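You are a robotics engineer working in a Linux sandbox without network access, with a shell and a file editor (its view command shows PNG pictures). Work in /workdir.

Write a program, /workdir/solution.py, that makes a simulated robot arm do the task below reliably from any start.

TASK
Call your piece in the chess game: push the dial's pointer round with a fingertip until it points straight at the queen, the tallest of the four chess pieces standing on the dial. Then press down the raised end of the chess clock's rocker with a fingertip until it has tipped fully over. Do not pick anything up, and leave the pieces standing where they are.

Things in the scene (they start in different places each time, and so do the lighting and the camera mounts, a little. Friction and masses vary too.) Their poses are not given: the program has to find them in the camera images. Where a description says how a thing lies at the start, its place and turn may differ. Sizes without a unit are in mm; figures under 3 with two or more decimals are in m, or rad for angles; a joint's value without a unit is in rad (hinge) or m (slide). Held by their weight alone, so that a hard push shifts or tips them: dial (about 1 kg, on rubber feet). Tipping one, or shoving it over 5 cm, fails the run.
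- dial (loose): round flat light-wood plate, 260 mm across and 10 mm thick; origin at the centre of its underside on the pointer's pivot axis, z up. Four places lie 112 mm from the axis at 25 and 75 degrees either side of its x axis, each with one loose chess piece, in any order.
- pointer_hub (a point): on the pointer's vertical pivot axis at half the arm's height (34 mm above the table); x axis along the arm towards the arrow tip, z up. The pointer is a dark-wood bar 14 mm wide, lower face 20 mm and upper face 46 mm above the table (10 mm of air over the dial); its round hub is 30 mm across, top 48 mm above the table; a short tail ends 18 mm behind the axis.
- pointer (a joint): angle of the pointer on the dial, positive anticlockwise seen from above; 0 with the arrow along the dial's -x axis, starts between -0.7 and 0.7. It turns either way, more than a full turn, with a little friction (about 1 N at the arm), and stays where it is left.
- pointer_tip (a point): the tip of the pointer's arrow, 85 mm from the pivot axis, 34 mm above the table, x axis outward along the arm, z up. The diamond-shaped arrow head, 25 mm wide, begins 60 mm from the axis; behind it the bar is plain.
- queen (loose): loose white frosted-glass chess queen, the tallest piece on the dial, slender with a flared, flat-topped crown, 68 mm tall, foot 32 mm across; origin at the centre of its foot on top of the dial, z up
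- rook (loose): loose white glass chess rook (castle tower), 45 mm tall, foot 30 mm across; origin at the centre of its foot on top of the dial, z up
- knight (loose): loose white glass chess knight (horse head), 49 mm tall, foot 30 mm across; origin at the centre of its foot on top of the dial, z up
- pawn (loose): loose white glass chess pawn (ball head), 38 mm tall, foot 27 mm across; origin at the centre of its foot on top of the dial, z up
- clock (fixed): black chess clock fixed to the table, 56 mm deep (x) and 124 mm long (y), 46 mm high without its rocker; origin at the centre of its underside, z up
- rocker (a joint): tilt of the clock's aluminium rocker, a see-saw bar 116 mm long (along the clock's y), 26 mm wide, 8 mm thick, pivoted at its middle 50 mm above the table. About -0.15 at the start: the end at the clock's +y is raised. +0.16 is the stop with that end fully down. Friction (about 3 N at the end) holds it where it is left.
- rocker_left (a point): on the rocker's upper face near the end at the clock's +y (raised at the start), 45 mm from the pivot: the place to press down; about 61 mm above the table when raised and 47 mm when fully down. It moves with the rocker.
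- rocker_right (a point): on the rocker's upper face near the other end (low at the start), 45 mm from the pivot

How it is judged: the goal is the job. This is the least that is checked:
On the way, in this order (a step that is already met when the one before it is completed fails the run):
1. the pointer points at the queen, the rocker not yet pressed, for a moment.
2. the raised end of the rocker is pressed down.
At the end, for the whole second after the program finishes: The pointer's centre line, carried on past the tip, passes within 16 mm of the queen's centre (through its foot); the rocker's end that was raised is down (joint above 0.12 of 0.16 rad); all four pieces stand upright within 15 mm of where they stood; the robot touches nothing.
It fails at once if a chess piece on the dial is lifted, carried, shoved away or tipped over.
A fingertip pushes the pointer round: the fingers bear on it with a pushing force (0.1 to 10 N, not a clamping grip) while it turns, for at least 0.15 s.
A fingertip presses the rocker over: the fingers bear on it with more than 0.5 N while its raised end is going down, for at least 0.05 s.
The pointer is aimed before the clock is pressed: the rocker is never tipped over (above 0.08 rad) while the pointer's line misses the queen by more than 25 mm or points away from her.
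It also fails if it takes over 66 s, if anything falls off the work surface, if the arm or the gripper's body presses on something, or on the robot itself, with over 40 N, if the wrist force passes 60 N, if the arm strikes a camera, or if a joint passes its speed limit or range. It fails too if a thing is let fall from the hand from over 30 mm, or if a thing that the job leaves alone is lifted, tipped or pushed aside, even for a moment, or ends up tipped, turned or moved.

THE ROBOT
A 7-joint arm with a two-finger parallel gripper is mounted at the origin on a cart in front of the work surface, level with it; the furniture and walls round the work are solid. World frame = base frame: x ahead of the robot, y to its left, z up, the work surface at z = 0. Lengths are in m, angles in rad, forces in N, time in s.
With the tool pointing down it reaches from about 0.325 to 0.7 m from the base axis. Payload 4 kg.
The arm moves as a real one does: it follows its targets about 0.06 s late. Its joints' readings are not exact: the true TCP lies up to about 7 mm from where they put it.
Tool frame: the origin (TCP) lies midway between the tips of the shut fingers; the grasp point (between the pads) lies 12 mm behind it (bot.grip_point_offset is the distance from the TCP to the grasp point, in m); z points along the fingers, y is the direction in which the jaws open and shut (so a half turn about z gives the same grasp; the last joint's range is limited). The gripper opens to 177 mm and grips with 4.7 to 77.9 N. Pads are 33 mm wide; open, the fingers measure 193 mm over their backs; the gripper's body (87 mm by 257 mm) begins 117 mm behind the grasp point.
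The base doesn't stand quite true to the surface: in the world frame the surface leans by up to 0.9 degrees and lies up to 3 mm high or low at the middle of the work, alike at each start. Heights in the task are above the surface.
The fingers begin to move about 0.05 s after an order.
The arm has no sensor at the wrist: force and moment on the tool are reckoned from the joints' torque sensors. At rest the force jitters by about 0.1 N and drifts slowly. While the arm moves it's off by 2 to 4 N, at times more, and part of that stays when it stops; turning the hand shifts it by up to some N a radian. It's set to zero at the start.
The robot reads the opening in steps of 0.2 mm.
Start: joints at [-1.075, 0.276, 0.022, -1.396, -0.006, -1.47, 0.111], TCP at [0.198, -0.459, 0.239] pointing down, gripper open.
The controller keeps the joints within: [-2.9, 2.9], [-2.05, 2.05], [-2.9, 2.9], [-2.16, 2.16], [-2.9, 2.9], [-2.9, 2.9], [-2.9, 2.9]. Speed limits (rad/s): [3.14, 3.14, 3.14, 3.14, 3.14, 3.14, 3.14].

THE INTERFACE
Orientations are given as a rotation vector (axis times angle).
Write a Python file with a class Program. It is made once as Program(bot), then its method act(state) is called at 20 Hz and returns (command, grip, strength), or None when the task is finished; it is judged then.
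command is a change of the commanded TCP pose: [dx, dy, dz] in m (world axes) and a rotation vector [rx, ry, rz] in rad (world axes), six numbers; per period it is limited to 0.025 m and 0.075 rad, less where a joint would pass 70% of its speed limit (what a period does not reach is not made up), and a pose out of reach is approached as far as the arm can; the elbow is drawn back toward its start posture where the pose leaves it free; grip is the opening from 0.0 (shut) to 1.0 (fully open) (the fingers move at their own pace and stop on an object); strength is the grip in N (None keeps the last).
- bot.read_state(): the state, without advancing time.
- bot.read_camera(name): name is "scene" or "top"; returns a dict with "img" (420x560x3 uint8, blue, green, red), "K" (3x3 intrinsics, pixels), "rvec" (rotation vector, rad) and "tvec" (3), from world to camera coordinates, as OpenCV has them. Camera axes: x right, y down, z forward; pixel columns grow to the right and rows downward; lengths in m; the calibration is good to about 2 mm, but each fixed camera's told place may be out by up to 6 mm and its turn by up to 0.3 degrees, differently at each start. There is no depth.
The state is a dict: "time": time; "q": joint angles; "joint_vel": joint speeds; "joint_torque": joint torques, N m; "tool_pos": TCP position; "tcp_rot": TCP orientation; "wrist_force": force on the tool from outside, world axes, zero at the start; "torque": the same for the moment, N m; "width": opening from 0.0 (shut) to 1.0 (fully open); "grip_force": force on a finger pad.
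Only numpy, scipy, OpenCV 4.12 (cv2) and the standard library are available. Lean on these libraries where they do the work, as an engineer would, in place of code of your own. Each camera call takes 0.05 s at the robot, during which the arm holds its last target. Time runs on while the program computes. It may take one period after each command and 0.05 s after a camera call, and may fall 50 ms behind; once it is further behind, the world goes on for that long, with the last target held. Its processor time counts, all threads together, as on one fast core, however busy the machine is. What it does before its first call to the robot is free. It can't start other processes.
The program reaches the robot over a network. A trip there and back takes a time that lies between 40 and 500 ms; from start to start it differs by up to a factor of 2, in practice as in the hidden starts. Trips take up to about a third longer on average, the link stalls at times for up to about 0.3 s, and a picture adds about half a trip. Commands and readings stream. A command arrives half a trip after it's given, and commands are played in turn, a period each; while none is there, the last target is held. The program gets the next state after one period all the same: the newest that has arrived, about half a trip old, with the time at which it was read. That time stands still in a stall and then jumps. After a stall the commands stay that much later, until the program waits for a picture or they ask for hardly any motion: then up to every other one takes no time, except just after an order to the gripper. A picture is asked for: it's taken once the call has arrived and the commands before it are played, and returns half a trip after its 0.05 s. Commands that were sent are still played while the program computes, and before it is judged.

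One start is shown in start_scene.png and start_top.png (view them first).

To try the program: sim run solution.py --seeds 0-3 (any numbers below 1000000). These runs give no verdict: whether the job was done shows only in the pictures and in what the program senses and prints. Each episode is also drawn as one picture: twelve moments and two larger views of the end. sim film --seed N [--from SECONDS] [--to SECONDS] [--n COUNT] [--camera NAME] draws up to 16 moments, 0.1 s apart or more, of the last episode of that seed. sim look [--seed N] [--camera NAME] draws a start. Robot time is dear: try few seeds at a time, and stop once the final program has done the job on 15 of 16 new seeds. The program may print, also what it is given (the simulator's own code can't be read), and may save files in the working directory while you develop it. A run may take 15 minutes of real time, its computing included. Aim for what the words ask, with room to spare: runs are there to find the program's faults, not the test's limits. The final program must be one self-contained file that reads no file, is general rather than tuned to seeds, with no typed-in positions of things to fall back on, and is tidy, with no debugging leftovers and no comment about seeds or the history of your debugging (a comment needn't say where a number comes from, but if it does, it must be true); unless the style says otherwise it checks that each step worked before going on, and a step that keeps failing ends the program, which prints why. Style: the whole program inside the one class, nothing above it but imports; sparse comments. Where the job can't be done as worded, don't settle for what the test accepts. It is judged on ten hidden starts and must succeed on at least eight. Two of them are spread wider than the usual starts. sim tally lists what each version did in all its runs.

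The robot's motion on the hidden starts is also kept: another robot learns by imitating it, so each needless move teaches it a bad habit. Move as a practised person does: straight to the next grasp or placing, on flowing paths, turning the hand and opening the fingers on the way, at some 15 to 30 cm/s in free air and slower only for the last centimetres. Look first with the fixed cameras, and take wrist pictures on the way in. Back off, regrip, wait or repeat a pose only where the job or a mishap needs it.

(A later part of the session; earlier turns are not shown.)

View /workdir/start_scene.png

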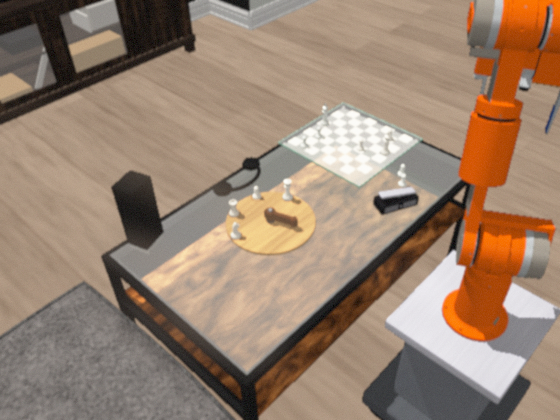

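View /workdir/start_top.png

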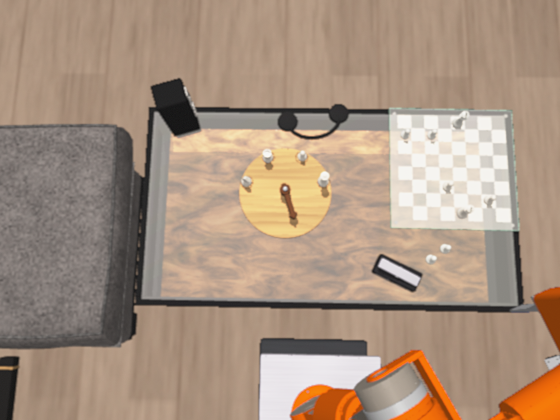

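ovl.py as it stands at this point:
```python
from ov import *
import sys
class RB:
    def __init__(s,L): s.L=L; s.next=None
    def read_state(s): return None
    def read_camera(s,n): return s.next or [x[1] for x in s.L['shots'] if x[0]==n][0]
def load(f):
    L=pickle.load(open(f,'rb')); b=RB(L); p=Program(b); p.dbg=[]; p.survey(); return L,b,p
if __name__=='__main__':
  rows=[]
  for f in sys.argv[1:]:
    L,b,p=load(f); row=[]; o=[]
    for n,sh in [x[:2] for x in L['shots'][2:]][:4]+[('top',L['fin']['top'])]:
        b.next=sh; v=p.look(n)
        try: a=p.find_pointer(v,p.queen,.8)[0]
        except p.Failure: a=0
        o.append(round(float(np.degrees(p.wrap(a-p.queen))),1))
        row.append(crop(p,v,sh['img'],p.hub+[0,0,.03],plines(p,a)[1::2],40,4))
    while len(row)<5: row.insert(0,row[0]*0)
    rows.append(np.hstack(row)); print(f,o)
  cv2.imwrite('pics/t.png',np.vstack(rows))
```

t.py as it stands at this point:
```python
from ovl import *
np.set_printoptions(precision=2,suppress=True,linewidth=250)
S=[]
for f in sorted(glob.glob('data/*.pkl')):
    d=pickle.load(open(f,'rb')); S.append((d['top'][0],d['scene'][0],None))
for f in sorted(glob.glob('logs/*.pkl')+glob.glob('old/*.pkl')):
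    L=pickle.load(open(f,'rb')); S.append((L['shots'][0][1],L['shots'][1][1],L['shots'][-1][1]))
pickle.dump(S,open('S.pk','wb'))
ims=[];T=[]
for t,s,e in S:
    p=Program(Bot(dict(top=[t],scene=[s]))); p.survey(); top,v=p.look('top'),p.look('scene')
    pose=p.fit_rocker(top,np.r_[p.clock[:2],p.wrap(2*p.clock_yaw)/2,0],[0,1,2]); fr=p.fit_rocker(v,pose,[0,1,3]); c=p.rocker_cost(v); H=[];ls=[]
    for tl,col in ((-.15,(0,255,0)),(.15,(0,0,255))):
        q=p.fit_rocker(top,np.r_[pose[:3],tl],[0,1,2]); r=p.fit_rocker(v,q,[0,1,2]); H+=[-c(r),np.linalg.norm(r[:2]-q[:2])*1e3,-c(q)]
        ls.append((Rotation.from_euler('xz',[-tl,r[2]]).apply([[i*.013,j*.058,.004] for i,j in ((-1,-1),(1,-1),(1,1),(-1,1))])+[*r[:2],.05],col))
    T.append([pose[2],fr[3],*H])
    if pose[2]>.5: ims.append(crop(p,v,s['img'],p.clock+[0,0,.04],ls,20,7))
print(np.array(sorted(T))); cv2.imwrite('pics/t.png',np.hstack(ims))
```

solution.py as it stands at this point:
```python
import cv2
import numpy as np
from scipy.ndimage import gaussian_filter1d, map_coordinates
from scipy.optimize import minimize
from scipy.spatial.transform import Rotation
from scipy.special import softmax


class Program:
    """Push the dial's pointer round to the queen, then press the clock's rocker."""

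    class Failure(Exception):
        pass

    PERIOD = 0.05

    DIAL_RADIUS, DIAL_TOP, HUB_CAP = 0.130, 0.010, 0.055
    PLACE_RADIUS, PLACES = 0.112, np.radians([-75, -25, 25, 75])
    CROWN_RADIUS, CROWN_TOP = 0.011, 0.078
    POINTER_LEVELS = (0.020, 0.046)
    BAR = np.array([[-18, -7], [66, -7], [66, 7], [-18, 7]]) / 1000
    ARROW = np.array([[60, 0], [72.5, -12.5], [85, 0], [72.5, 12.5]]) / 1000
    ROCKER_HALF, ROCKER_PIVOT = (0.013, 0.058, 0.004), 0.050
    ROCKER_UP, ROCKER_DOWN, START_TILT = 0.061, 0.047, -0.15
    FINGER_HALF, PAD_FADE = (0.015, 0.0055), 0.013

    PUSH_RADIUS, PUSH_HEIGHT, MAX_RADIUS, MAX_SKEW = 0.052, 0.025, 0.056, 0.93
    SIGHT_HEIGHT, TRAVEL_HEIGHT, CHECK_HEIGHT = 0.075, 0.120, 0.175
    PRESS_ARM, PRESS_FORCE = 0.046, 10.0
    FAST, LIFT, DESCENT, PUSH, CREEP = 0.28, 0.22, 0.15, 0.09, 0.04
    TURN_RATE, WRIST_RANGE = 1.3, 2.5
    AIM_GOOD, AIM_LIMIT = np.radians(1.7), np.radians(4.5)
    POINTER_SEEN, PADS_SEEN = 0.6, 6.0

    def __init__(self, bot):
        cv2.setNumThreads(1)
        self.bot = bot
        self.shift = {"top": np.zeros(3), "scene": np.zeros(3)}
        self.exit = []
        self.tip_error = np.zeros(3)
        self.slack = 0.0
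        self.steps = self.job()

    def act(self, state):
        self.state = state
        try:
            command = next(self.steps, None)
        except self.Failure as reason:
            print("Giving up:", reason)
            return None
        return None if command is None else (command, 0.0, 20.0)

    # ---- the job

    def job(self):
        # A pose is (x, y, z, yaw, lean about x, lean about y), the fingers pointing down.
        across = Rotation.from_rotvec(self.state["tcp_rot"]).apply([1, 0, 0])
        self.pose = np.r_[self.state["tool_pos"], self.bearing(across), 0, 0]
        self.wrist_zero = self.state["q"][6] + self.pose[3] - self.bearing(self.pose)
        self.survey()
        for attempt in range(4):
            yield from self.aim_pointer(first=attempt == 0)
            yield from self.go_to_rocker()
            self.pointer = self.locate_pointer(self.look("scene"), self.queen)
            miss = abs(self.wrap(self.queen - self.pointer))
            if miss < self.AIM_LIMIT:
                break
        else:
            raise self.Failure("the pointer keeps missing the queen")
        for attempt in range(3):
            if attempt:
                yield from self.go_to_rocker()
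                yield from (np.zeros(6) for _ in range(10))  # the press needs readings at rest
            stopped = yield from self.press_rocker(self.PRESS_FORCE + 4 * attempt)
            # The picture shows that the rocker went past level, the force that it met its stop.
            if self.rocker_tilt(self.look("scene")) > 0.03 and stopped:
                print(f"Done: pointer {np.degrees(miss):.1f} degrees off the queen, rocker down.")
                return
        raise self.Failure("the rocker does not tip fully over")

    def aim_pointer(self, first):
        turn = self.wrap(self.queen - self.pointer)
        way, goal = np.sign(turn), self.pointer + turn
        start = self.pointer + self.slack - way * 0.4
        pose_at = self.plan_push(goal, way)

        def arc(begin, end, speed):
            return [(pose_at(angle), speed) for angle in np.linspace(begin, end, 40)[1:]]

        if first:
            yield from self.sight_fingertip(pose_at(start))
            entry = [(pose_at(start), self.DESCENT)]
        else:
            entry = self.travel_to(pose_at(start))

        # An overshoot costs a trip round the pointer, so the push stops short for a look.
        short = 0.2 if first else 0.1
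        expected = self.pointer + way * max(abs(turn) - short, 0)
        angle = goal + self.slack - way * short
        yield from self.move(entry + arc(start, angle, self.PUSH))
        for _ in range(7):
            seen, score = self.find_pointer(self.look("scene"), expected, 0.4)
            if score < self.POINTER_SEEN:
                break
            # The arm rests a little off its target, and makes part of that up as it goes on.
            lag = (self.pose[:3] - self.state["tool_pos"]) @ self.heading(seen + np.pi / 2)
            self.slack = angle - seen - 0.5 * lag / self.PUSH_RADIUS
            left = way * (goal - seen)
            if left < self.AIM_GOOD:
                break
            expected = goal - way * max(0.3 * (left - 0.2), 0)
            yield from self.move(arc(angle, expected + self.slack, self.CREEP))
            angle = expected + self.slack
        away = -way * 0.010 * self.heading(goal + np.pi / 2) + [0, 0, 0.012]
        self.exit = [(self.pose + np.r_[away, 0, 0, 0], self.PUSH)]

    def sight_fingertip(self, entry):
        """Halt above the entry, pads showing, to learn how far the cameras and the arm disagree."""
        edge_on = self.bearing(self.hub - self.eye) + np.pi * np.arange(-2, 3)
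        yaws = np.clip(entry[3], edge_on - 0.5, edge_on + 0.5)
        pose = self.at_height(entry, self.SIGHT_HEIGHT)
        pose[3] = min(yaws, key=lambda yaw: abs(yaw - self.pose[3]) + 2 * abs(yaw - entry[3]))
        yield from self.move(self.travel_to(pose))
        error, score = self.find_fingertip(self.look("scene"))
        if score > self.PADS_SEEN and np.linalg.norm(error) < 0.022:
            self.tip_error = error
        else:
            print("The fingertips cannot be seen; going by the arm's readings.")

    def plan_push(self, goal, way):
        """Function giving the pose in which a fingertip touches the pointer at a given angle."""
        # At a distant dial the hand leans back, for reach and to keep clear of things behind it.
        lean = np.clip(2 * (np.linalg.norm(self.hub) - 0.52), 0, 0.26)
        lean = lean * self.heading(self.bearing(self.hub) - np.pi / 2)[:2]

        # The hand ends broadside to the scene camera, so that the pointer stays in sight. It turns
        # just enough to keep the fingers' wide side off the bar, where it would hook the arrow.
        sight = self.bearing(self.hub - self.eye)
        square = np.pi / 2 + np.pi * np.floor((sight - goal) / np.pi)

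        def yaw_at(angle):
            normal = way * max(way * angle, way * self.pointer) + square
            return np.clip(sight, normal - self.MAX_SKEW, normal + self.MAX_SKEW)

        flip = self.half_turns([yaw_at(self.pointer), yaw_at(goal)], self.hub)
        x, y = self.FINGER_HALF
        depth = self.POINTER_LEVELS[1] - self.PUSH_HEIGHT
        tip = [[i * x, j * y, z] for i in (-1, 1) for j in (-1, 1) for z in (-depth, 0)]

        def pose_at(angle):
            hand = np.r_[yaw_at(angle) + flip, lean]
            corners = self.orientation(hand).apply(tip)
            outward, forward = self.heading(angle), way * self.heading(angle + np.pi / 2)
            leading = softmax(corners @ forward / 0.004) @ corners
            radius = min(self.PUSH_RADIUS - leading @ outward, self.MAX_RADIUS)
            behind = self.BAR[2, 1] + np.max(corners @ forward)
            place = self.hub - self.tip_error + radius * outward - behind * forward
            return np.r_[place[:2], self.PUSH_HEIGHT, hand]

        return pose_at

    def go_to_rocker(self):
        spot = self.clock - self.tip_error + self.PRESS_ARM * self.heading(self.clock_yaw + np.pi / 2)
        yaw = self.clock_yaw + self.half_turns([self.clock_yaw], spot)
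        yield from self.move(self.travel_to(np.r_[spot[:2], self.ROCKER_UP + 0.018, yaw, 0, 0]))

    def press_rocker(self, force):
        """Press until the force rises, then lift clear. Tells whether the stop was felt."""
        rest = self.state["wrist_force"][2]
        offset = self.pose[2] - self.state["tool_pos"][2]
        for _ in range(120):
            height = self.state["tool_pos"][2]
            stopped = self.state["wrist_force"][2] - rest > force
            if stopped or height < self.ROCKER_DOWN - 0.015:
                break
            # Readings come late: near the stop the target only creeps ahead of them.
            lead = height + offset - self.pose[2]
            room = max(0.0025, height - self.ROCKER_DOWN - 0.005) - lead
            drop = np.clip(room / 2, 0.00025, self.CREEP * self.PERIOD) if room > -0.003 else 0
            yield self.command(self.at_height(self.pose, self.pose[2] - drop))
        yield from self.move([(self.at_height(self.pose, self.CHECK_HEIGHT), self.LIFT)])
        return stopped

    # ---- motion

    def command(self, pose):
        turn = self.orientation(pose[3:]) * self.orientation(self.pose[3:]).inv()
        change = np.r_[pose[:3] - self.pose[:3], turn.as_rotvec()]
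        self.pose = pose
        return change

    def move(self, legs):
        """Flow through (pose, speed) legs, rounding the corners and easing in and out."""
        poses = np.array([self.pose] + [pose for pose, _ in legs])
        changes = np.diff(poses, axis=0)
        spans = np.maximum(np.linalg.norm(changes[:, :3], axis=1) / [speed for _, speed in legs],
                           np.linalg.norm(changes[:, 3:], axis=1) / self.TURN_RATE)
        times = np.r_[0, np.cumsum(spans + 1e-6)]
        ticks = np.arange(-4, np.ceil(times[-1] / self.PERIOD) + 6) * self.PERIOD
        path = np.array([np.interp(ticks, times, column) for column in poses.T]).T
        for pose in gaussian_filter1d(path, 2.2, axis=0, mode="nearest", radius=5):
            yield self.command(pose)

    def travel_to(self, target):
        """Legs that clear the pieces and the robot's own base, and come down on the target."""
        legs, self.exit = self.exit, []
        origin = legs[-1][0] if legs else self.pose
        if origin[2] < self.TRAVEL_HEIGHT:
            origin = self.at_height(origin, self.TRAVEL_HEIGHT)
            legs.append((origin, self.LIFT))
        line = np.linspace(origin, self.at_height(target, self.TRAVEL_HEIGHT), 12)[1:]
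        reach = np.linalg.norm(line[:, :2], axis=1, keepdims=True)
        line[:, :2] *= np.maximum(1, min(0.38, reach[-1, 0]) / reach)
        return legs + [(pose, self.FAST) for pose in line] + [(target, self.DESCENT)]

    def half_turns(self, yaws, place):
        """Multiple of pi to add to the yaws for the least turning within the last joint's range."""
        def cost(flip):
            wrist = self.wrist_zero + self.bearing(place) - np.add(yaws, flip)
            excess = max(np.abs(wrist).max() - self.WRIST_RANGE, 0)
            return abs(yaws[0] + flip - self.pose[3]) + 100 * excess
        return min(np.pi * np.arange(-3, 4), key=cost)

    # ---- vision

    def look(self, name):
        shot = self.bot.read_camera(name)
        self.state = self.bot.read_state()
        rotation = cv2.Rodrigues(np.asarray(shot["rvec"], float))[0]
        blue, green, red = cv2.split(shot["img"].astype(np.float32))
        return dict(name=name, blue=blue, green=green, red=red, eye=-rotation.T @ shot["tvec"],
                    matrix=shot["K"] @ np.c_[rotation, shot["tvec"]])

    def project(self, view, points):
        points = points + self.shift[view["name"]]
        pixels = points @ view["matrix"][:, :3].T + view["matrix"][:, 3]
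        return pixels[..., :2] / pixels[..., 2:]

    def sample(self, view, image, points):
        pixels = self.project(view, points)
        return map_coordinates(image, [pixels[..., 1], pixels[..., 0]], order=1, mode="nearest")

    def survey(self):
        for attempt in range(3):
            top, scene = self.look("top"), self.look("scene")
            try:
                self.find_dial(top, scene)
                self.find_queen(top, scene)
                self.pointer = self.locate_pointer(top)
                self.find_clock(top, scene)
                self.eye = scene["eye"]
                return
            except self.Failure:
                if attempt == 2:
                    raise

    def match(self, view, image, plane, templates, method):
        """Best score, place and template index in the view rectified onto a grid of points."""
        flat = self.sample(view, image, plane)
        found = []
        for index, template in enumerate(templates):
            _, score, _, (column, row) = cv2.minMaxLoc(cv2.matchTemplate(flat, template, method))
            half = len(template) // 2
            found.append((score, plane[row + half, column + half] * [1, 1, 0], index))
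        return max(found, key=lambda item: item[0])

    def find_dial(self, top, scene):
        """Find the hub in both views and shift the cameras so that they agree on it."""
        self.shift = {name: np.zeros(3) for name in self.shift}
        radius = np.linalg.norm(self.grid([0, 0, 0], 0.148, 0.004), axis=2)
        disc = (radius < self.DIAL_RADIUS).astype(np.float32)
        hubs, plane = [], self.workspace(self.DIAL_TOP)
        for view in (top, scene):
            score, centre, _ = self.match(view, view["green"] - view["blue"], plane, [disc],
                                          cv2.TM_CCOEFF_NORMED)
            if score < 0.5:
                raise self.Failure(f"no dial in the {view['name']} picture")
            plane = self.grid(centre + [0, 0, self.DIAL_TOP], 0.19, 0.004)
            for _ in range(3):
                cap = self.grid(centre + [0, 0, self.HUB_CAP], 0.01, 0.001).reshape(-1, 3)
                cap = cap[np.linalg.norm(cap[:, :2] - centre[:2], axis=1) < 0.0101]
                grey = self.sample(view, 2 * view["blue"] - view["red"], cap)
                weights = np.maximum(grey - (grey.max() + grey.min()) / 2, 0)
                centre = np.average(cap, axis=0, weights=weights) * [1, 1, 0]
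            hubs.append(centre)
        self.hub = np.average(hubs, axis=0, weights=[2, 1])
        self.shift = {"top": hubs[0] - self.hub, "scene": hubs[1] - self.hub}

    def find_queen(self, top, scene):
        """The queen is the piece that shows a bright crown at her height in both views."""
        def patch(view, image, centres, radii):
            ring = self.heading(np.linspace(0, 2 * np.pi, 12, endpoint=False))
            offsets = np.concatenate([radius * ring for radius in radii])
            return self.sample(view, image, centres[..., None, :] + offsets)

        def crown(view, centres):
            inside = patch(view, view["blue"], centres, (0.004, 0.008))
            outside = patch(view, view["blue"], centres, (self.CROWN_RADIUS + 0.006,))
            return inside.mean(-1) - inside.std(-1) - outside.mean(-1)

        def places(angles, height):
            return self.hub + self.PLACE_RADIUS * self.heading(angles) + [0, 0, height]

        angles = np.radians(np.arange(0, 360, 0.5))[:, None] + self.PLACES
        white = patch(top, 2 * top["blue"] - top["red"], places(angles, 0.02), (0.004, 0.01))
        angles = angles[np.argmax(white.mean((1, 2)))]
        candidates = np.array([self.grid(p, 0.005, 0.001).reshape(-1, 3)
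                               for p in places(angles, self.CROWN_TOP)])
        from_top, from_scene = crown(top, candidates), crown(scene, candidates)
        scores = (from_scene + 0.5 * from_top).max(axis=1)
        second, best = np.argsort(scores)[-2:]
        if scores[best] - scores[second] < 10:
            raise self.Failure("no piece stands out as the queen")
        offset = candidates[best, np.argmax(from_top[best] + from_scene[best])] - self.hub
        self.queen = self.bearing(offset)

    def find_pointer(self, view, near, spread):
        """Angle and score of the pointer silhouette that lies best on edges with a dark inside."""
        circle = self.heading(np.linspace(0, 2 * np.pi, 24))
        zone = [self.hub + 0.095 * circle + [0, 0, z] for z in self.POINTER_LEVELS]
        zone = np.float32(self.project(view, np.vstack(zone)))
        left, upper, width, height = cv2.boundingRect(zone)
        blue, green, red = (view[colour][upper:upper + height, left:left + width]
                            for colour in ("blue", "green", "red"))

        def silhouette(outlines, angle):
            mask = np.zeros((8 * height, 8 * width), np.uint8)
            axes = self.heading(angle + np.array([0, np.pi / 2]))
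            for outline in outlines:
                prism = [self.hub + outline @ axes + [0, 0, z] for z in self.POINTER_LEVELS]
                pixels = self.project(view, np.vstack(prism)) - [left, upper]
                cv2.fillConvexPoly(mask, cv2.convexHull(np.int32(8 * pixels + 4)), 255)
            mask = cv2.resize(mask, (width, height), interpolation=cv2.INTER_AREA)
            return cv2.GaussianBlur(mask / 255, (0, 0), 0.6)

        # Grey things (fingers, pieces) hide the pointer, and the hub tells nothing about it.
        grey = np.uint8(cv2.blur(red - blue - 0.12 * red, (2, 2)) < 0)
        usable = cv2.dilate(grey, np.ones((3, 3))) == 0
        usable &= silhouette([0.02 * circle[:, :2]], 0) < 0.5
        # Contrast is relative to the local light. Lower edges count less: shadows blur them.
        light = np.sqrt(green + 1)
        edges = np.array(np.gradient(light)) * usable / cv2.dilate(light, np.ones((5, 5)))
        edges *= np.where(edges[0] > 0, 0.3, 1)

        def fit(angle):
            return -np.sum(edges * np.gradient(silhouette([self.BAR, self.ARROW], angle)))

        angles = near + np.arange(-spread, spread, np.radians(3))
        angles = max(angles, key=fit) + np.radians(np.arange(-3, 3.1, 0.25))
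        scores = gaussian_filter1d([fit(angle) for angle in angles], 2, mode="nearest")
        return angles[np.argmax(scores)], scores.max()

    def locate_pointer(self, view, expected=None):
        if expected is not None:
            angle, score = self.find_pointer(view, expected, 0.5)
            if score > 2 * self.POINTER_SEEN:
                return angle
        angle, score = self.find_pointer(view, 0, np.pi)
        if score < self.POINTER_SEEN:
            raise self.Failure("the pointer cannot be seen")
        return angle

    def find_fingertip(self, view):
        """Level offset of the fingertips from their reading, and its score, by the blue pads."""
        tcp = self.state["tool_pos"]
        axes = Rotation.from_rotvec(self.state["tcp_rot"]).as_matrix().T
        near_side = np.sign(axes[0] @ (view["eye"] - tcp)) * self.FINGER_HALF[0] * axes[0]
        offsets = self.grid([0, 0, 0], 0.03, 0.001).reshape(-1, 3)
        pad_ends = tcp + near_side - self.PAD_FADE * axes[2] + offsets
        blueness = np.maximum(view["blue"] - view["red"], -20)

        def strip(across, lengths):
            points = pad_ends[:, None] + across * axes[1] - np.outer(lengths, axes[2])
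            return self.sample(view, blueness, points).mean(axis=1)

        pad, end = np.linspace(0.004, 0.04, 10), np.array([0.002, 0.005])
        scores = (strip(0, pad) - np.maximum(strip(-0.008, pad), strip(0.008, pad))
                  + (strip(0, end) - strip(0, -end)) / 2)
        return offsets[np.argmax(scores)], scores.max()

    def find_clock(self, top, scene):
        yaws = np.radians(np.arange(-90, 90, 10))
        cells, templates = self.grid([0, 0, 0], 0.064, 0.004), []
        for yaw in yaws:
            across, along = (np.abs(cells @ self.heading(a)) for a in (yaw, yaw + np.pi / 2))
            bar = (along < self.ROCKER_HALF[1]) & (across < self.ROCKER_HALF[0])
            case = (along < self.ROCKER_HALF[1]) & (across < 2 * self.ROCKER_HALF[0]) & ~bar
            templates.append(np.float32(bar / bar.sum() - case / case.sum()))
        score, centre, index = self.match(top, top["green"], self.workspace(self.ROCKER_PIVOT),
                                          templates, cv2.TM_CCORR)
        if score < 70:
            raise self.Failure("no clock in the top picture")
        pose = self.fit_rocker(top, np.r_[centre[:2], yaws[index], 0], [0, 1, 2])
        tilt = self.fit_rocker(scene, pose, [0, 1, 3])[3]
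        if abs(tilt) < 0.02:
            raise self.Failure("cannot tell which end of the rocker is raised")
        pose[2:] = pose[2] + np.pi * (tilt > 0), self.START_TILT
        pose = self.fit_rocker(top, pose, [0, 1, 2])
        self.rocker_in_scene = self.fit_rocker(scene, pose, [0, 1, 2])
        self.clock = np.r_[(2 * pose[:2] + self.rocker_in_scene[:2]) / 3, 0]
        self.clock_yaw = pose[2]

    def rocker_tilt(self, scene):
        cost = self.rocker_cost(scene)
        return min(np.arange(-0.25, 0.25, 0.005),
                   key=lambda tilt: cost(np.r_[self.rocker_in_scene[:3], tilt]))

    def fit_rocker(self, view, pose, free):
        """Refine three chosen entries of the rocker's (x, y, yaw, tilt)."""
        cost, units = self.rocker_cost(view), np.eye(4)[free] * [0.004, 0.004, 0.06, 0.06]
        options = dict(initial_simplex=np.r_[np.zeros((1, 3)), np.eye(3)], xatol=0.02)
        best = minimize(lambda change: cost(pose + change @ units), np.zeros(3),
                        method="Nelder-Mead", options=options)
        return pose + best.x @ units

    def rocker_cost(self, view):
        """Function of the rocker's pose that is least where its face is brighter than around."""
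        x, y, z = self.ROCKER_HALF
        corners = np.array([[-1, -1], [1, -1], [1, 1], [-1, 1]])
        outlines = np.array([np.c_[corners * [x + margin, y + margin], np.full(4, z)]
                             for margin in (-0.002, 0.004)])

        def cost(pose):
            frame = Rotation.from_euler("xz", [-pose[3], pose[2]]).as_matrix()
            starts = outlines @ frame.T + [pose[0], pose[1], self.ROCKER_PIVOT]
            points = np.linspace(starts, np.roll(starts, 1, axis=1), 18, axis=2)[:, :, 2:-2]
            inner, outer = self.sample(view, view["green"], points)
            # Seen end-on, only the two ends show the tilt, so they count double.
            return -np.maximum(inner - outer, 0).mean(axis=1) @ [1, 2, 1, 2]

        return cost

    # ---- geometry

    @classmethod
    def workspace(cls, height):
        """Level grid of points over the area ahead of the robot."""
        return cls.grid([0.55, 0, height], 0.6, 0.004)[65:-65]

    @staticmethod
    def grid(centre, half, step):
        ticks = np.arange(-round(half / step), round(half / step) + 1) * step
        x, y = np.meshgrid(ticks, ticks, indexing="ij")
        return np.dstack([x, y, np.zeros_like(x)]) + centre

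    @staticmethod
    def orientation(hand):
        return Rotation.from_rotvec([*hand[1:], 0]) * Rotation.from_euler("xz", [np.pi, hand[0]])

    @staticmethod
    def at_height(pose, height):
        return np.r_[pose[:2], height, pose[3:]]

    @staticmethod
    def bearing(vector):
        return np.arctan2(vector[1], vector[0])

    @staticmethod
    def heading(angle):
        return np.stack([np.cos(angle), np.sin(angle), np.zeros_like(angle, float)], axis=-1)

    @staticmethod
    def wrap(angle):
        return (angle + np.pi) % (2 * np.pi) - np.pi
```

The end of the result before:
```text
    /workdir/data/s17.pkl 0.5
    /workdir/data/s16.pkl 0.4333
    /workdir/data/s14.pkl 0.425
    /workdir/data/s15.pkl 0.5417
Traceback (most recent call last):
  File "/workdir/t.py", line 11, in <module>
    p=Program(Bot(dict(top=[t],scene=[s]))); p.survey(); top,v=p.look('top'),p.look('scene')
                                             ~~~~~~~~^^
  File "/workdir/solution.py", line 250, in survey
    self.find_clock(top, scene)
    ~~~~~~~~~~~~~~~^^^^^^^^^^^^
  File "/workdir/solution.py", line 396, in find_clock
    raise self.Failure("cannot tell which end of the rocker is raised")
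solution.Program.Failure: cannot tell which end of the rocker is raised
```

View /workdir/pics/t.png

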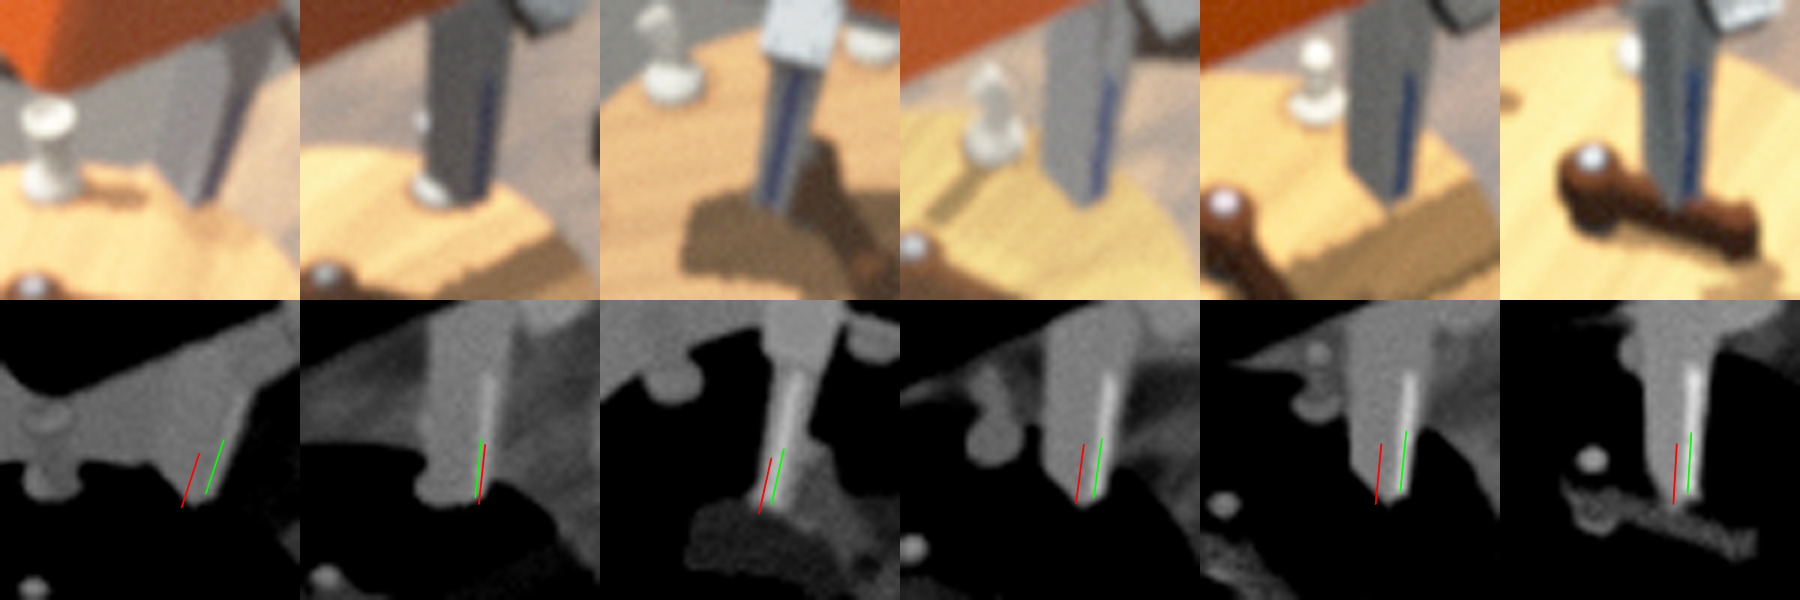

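```bash
cd /workdir; cp solution.py v18.py; sed 's/abs(tilt) < 0.02/False/' solution.py > loose.py; sed -i 's/^from ovl import \*/from ovl import *\nfrom loose import Program/' t.py; python3 t.py
```

View /workdir/pics/t.png

```text
[[ -0.61  -0.08 326.4    1.33 314.27 190.4    2.91 122.64]
 [ -0.6   -0.1  407.66   1.59 382.7  241.99   4.76 100.69]
 [ -0.36  -0.12 320.74   4.07 253.63 210.71  10.44  64.32]
 [ -0.22  -0.1  411.59   9.25 185.6  284.65  10.17  94.53]
 [ -0.22  -0.1  411.59   9.25 185.6  284.65  10.17  94.53]
 [ -0.16  -0.1  407.82   1.37 401.88 283.57  14.13 110.52]
 [ -0.15  -0.11 342.22   0.48 340.05 199.49   9.66  67.54]
 [ -0.14  -0.11 367.74   3.19 317.53 221.49   4.03 117.85]
 [ -0.12  -0.12 351.99   1.3  344.01 139.85   3.95  88.58]
 [ -0.12  -0.12 351.99   1.3  344.01 139.85   3.95  88.58]
 [ -0.12  -0.13 303.14   1.36 285.44 130.01   6.12  82.72]
 [ -0.12  -0.13 303.14   1.36 285.44 130.01   6.12  82.72]
 [ -0.11  -0.12 468.31   3.44 411.72 307.53  12.58 107.74]
 [ -0.09  -0.13 375.65   2.23 354.88 231.02  14.07  87.98]
 [ -0.03  -0.11 366.71   2.71 326.77 336.16   8.93  97.51]
 [ -0.03  -0.11 366.71   2.71 326.77 336.16   8.93  97.51]
 [ -0.01  -0.1  416.06   4.58 336.95 285.19  10.91 118.42]
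 [  0.16  -0.12 450.84   5.44 353.93 304.57  13.66 142.84]
 [  0.2   -0.1  398.97   1.39 382.68 255.46  14.15 149.02]
 [  0.2   -0.1  398.97   1.39 382.68 255.46  14.15 149.02]
 [  0.2   -0.1  488.47   2.55 456.92 338.42  13.73 180.07]
 [  0.21  -0.12 434.79   1.72 423.04 264.29  19.01 152.2 ]
 [  0.21  -0.12 434.79   1.72 423.04 264.29  19.01 152.2 ]
 [  0.27  -0.11 489.99   1.82 462.14 340.32  16.73 168.62]
 [  0.27  -0.11 489.99   1.82 462.14 340.32  16.73 168.62]
 [  0.3   -0.11 437.35   2.92 413.15 272.9   17.75 188.82]
 [  0.31  -0.11 498.43   1.98 480.11 232.46   3.6  201.68]
 [  0.31  -0.11 498.43   1.98 480.11 232.46   3.6  201.68]
 [  0.33  -0.1  490.35   3.24 461.87 359.87  13.89 213.22]
 [  0.37  -0.1  439.49   3.32 404.58 385.15  17.96 224.17]
 [  0.37  -0.1  439.49   3.32 404.58 385.15  17.96 224.17]
 [  0.42  -0.09 504.05   4.36 436.11 377.37  11.74 233.75]
 [  0.42  -0.09 504.05   4.36 436.11 377.37  11.74 233.75]
 [  0.44  -0.12 615.24   1.66 600.66 286.86   0.65 275.04]
 [  0.44  -0.13 548.46   2.53 481.8  344.74  10.51 203.25]
 [  0.5   -0.1  501.49   1.25 494.02 315.4   14.31 259.94]
 [  0.59  -0.1  486.5    4.69 443.55 420.28  19.7  242.24]
 [  0.65  -0.1  500.69   2.05 471.49 249.68   1.43 236.19]
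 [  0.65  -0.12 388.8    5.19 354.19 200.17   2.5  194.21]
 [  0.79  -0.01 467.86   1.01 460.29 406.04  12.24 203.86]]
```

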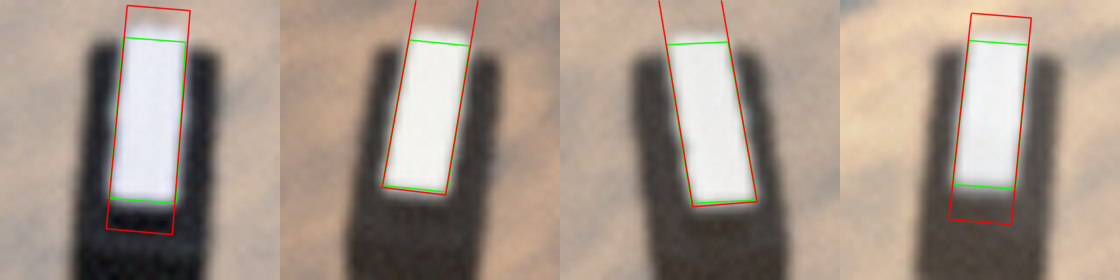

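```bash
cd /workdir; python3 - <<'E'
s=open('solution.py').read()
def rep(a,b):
    global s
    assert s.count(a)==1,a
    s=s.replace(a,b)
def between(a,b,new):
    global s
    i=s.index(a); j=s.index(b,i); s=s[:i]+new+s[j:]
between("        pose = self.fit_rocker(top, np.r_[centre","        self.clock = np.r_",'''
        # Either end may be the raised one: the slanting view decides.
        cost, fits = self.rocker_cost(scene), []
        for yaw in yaws[index] + np.array([0, np.pi]):
            pose = self.fit_rocker(top, np.r_[centre[:2], yaw, self.START_TILT])
            fits.append((pose, self.fit_rocker(scene, pose)))
        pose, self.rocker_in_scene = min(fits, key=lambda fit: cost(fit[0]) + cost(fit[1]))
''')
rep("def fit_rocker(self, view, pose, free)","def fit_rocker(self, view, pose)")
rep("Refine three chosen entries of the rocker's (x, y, yaw, tilt).","Refine place and yaw in the rocker's (x, y, yaw, tilt).")
rep("np.eye(4)[free] * [0.004, 0.004, 0.06, 0.06]","np.eye(3, 4) * [0.004, 0.004, 0.06, 0]")
rep("""        spot = self.clock - self.tip_error + self.PRESS_ARM * self.heading(self.clock_yaw + np.pi / 2)
""","""        raised_end = self.PRESS_ARM * self.heading(self.clock_yaw + np.pi / 2)
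        spot = self.clock + raised_end - self.tip_error
""")
open('solution.py','w').write(s)
E
cat > t.py <<'E'
from ovl import *
np.set_printoptions(precision=2,suppress=True,linewidth=250)
A=[];B=[];T=[]
for t,s,e in pickle.load(open('S.pk','rb')):
    p=Program(Bot(dict(top=[t],scene=[s]))); p.survey(); A.append(p.wrap(p.clock_yaw))
    if e is not None:
        p.bot.d['scene']=[e]; T.append(p.rocker_tilt(p.look('scene'))); p.find_clock(p.look('top'),p.look('scene')); B.append(p.wrap(p.clock_yaw-A[-1]))
print(np.sort(A)); print(np.abs(B)); print(np.sort(T))
E
python3 t.py && sim run solution.py --seeds 405,408 | grep -v -e printed -e drawn
```

```text
[-0.57 -0.57 -0.33 -0.19 -0.19 -0.13 -0.12 -0.1  -0.09 -0.09 -0.09 -0.07 -0.07 -0.05  0.01  0.01  0.02  0.19  0.22  0.22  0.22  0.23  0.23  0.28  0.28  0.33  0.33  0.33  0.34  0.4   0.4   0.43  0.43  0.44  0.46  0.52  0.61  0.66  0.67  0.8 ]
[3.08 3.11 3.1  3.1  3.09 3.07 3.09 3.08 3.1  3.1  3.11 3.13 3.09 3.05 3.07 3.1  3.1  3.09 3.06 3.09 3.1  3.12]
[0.1  0.11 0.11 0.12 0.13 0.13 0.14 0.14 0.15 0.15 0.15 0.15 0.15 0.16 0.16 0.17 0.17 0.17 0.17 0.18 0.18 0.2 ]
seed 405: ran (16.87 s, 0.11 s of it while the program computed)
  peaks (forces smoothed over 0.04 s; joint_speed as a share of its limit): {'wrist_N': 19.58, 'joint_speed': 0.52}
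    Done: pointer 0.1 degrees off the queen, rocker down.
seed 408: ran (21.22 s, 0.1 s of it while the program computed)
  peaks (forces smoothed over 0.04 s; joint_speed as a share of its limit): {'wrist_N': 20.84, 'joint_speed': 0.55}
    Done: pointer 0.6 degrees off the queen, rocker down.
2 run
```

```bash
cd /workdir; sim run solution.py --seeds 500-515 | grep -v -e printed -e drawn; sim tally | tail -1; cat > t.py <<'E'
import cv2,glob,numpy as np
for name,S in (('a',range(500,508)),('b',range(508,516))):
    ims=[]
    for s in S:
        im=cv2.imread(glob.glob('pics/film_*_%d.png'%s)[0])[675:]
        ims.append(cv2.resize(np.hstack([im[120:310,180:390],im[165:355,760:1060]]),None,fx=1.8,fy=1.8,interpolation=cv2.INTER_CUBIC))
    cv2.imwrite('pics/fin_%s.png'%name,np.vstack([np.hstack(ims[i:i+2]) for i in range(0,8,2)]))
E
python3 t.py; grep -n -e dbg -e 'self\.fs' -e seed solution.py; sed -n '200,$p' solution.py | grep -n -A22 'def find_clock'
```

View /workdir/pics/fin_a.png

View /workdir/pics/fin_b.png

```text
seed 500: ran (16.23 s, 0.1 s of it while the program computed)
  peaks (forces smoothed over 0.04 s; joint_speed as a share of its limit): {'wrist_N': 20.51, 'joint_speed': 0.4}
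    Done: pointer 0.1 degrees off the queen, rocker down.
seed 501: ran (18.01 s, 0.1 s of it while the program computed)
  peaks (forces smoothed over 0.04 s; joint_speed as a share of its limit): {'wrist_N': 20.85, 'joint_speed': 0.3}
    Done: pointer 0.9 degrees off the queen, rocker down.
seed 502: ran (16.12 s, 0.11 s of it while the program computed)
  peaks (forces smoothed over 0.04 s; joint_speed as a share of its limit): {'wrist_N': 17.5, 'joint_speed': 0.53}
    Done: pointer 0.4 degrees off the queen, rocker down.
seed 503: ran (15.74 s, 0.11 s of it while the program computed)
  peaks (forces smoothed over 0.04 s; joint_speed as a share of its limit): {'wrist_N': 19.42, 'joint_speed': 0.42}
    Done: pointer 2.1 degrees off the queen, rocker down.
seed 504: ran (17.66 s, 0.1 s of it while the program computed)
  peaks (forces smoothed over 0.04 s; joint_speed as a share of its limit): {'wrist_N': 25.08, 'joint_speed': 0.47}
    Done: pointer 0.6 degrees off the queen, rocker down.
seed 505: ran (18.15 s, 0.1 s of it while the program computed)
  peaks (forces smoothed over 0.04 s; joint_speed as a share of its limit): {'wrist_N': 21.67, 'joint_speed': 0.45}
    The fingertips cannot be seen; going by the arm's readings.
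    Done: pointer 0.4 degrees off the queen, rocker down.
seed 506: ran (18.26 s, 0.09 s of it while the program computed)
  peaks (forces smoothed over 0.04 s; joint_speed as a share of its limit): {'wrist_N': 19.37, 'joint_speed': 0.51}
    Done: pointer 0.6 degrees off the queen, rocker down.
seed 507: ran (16.51 s, 0.09 s of it while the program computed)
  peaks (forces smoothed over 0.04 s; joint_speed as a share of its limit): {'wrist_N': 21.07, 'joint_speed': 0.44}
    The fingertips cannot be seen; going by the arm's readings.
    Done: pointer 0.4 degrees off the queen, rocker down.
seed 508: ran (18.04 s, 0.1 s of it while the program computed)
  peaks (forces smoothed over 0.04 s; joint_speed as a share of its limit): {'wrist_N': 24.53, 'joint_speed': 0.5}
    Done: pointer 1.4 degrees off the queen, rocker down.
seed 509: ran (15.92 s, 0.1 s of it while the program computed)
  peaks (forces smoothed over 0.04 s; joint_speed as a share of its limit): {'wrist_N': 21.52, 'joint_speed': 0.38}
    Done: pointer 0.9 degrees off the queen, rocker down.
seed 510: ran (16.2 s, 0.09 s of it while the program computed)
  peaks (forces smoothed over 0.04 s; joint_speed as a share of its limit): {'wrist_N': 16.54, 'joint_speed': 0.53}
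    Done: pointer 2.9 degrees off the queen, rocker down.
seed 511: ran (16.62 s, 0.11 s of it while the program computed)
  peaks (forces smoothed over 0.04 s; joint_speed as a share of its limit): {'wrist_N': 17.8, 'joint_speed': 0.44}
    Done: pointer 0.6 degrees off the queen, rocker down.
seed 512: ran (14.84 s, 0.1 s of it while the program computed)
  peaks (forces smoothed over 0.04 s; joint_speed as a share of its limit): {'wrist_N': 20.37, 'joint_speed': 0.41}
    Done: pointer 2.1 degrees off the queen, rocker down.
seed 513: ran (15.97 s, 0.1 s of it while the program computed)
  peaks (forces smoothed over 0.04 s; joint_speed as a share of its limit): {'wrist_N': 19.24, 'joint_speed': 0.51}
    Done: pointer 0.9 degrees off the queen, rocker down.
seed 514: ran (16.92 s, 0.1 s of it while the program computed)
  peaks (forces smoothed over 0.04 s; joint_speed as a share of its limit): {'wrist_N': 25.26, 'joint_speed': 0.48}
    Done: pointer 0.6 degrees off the queen, rocker down.
seed 515: ran (15.97 s, 0.1 s of it while the program computed)
  peaks (forces smoothed over 0.04 s; joint_speed as a share of its limit): {'wrist_N': 22.19, 'joint_speed': 0.57}
    Done: pointer 2.4 degrees off the queen, rocker down.
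16 run
version 19, solution.py as it stands: 18 runs, on seeds 405,408,500-515; peak wrist force 25 N, highest fall 0 mm, largest shift of a thing to be left alone 0 mm
183:    def find_clock(self, top, scene):
184-        yaws = np.radians(np.arange(-90, 90, 10))
185-        cells, templates = self.grid([0, 0, 0], 0.064, 0.004), []
186-        for yaw in yaws:
187-            across, along = (np.abs(cells @ self.heading(a)) for a in (yaw, yaw + np.pi / 2))
188-            bar = (along < self.ROCKER_HALF[1]) & (across < self.ROCKER_HALF[0])
189-            case = (along < self.ROCKER_HALF[1]) & (across < 2 * self.ROCKER_HALF[0]) & ~bar
190-            templates.append(np.float32(bar / bar.sum() - case / case.sum()))
191-        score, centre, index = self.match(top, top["green"], self.workspace(self.ROCKER_PIVOT),
192-                                          templates, cv2.TM_CCORR)
193-        if score < 70:
194-            raise self.Failure("no clock in the top picture")
195-
196-        # Either end may be the raised one: the slanting view decides.
197-        cost, fits = self.rocker_cost(scene), []
198-        for yaw in yaws[index] + np.array([0, np.pi]):
199-            pose = self.fit_rocker(top, np.r_[centre[:2], yaw, self.START_TILT])
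200-            fits.append((pose, self.fit_rocker(scene, pose)))
201-        pose, self.rocker_in_scene = min(fits, key=lambda fit: cost(fit[0]) + cost(fit[1]))
202-        self.clock = np.r_[(2 * pose[:2] + self.rocker_in_scene[:2]) / 3, 0]
203-        self.clock_yaw = pose[2]
204-
205-    def rocker_tilt(self, scene):
```

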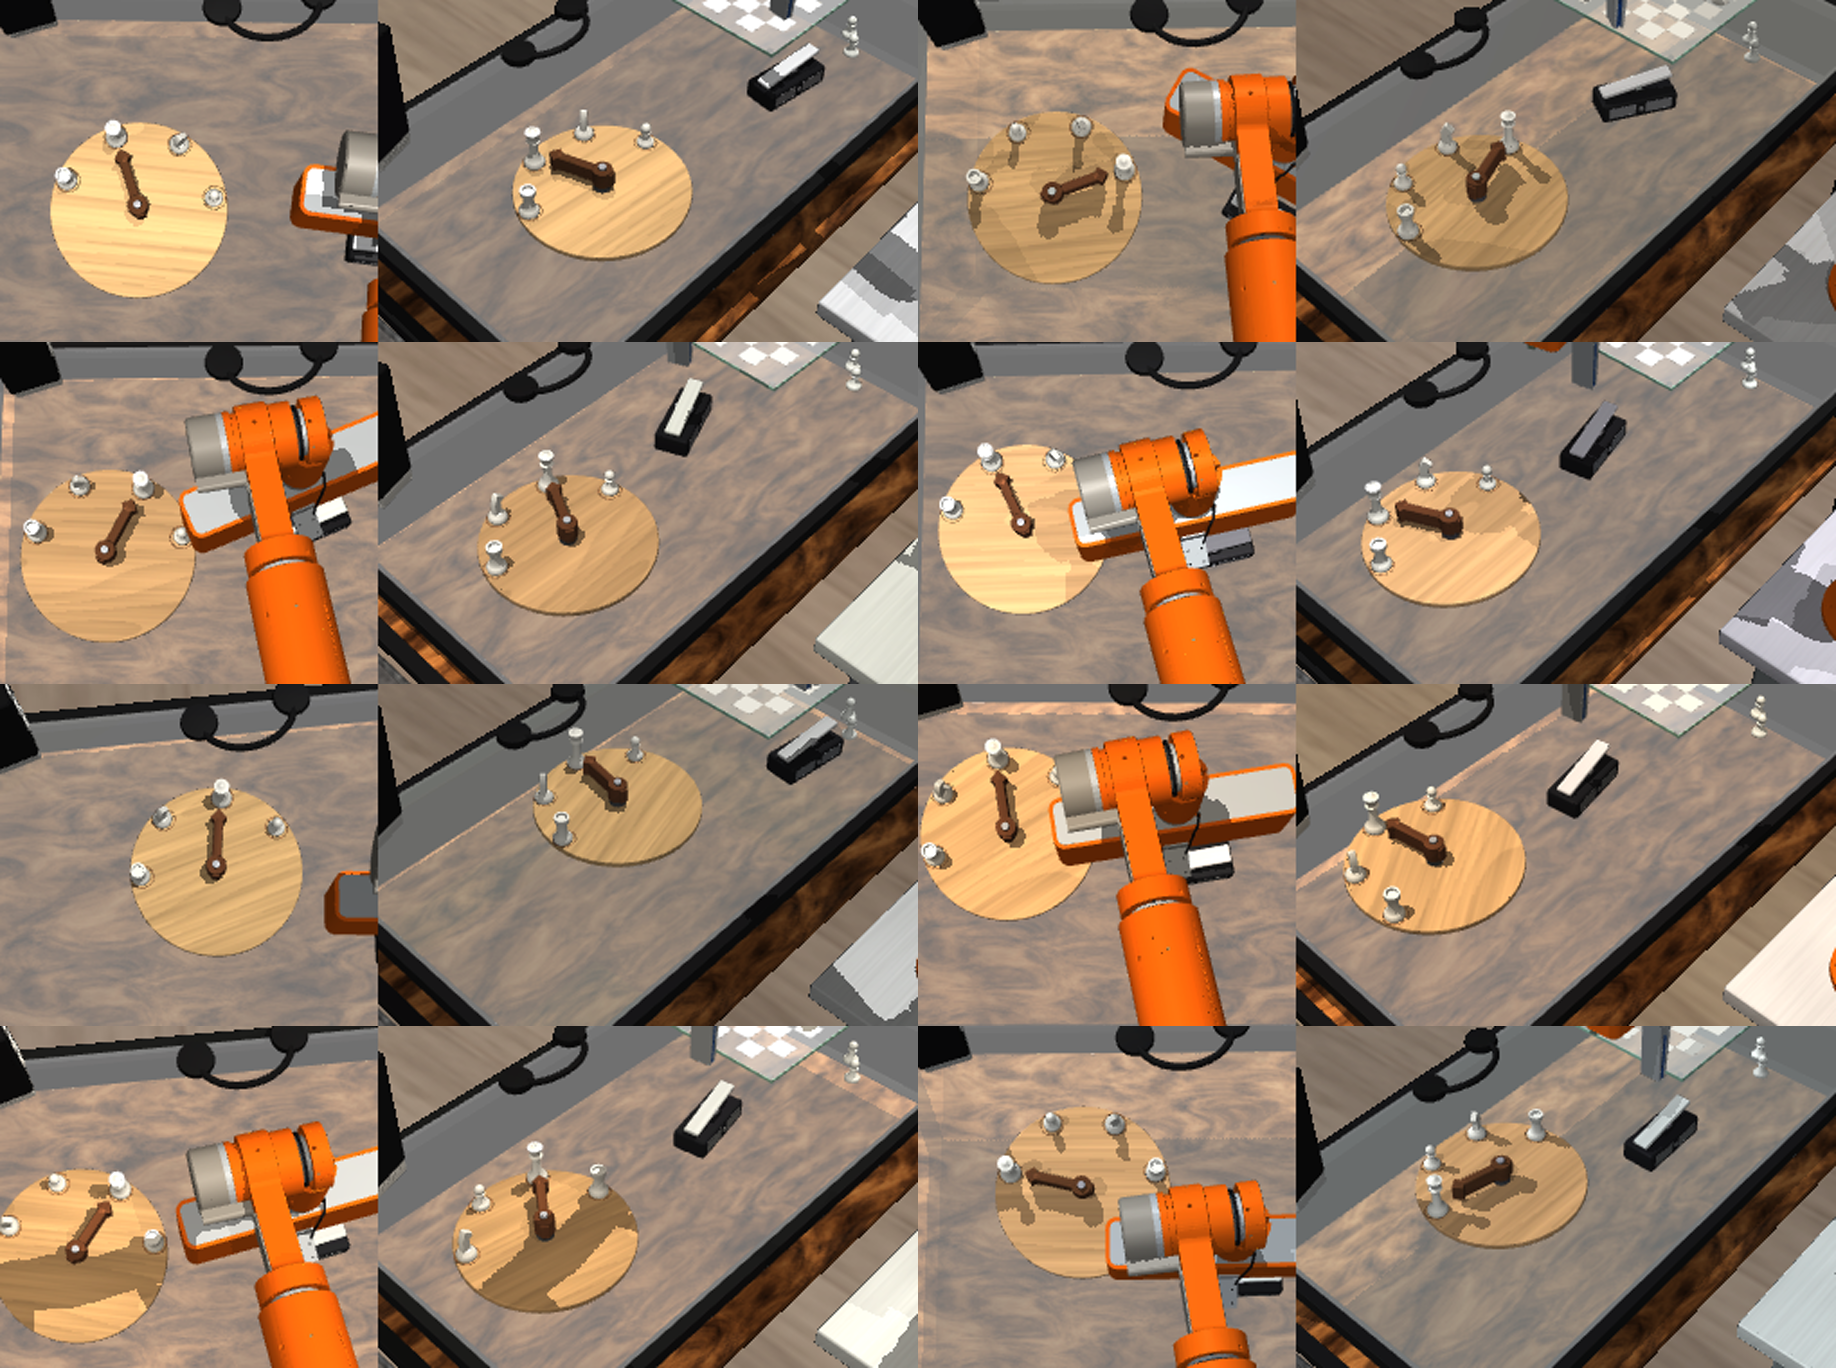

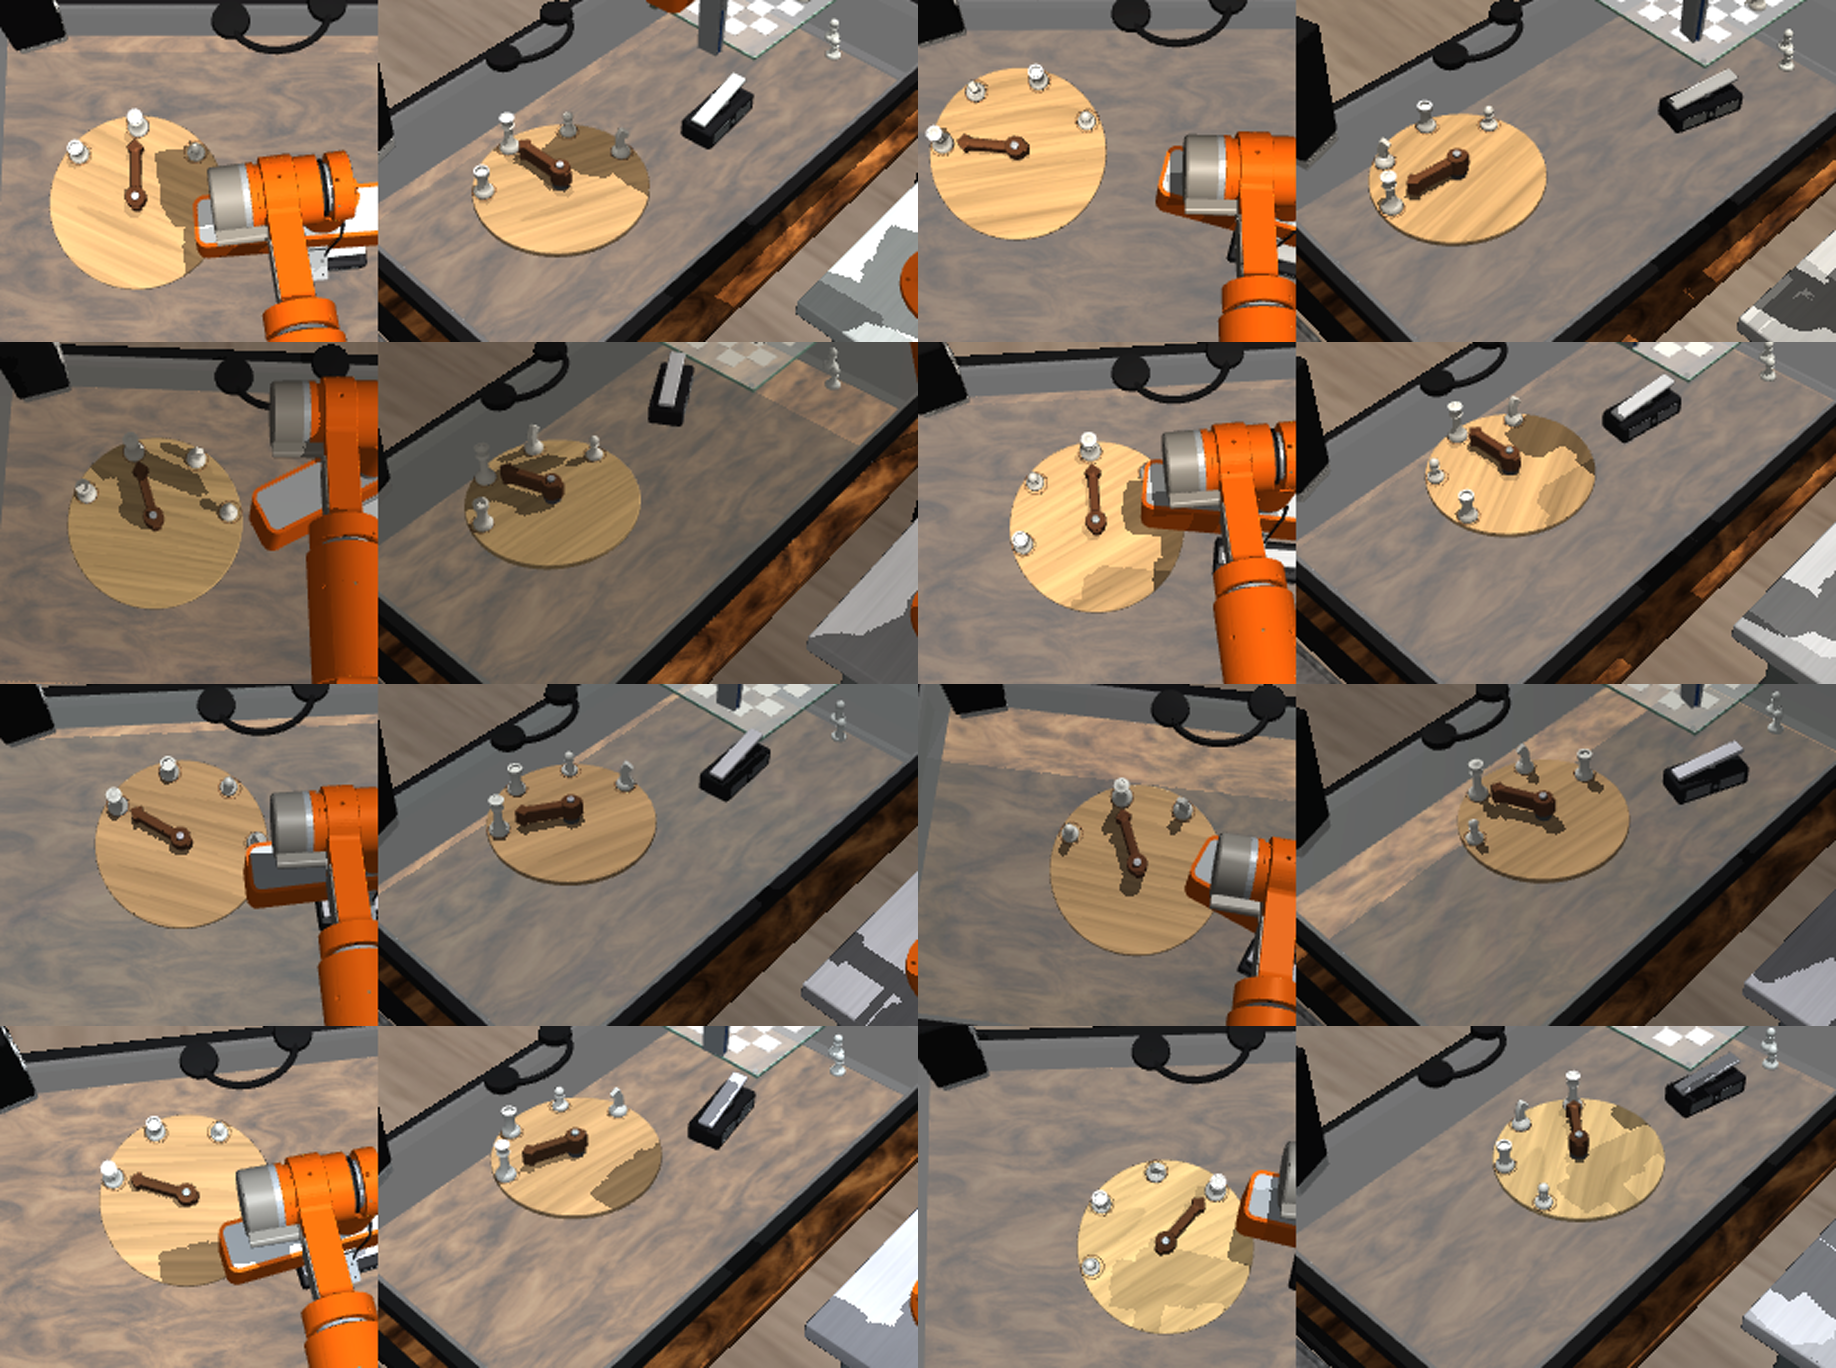

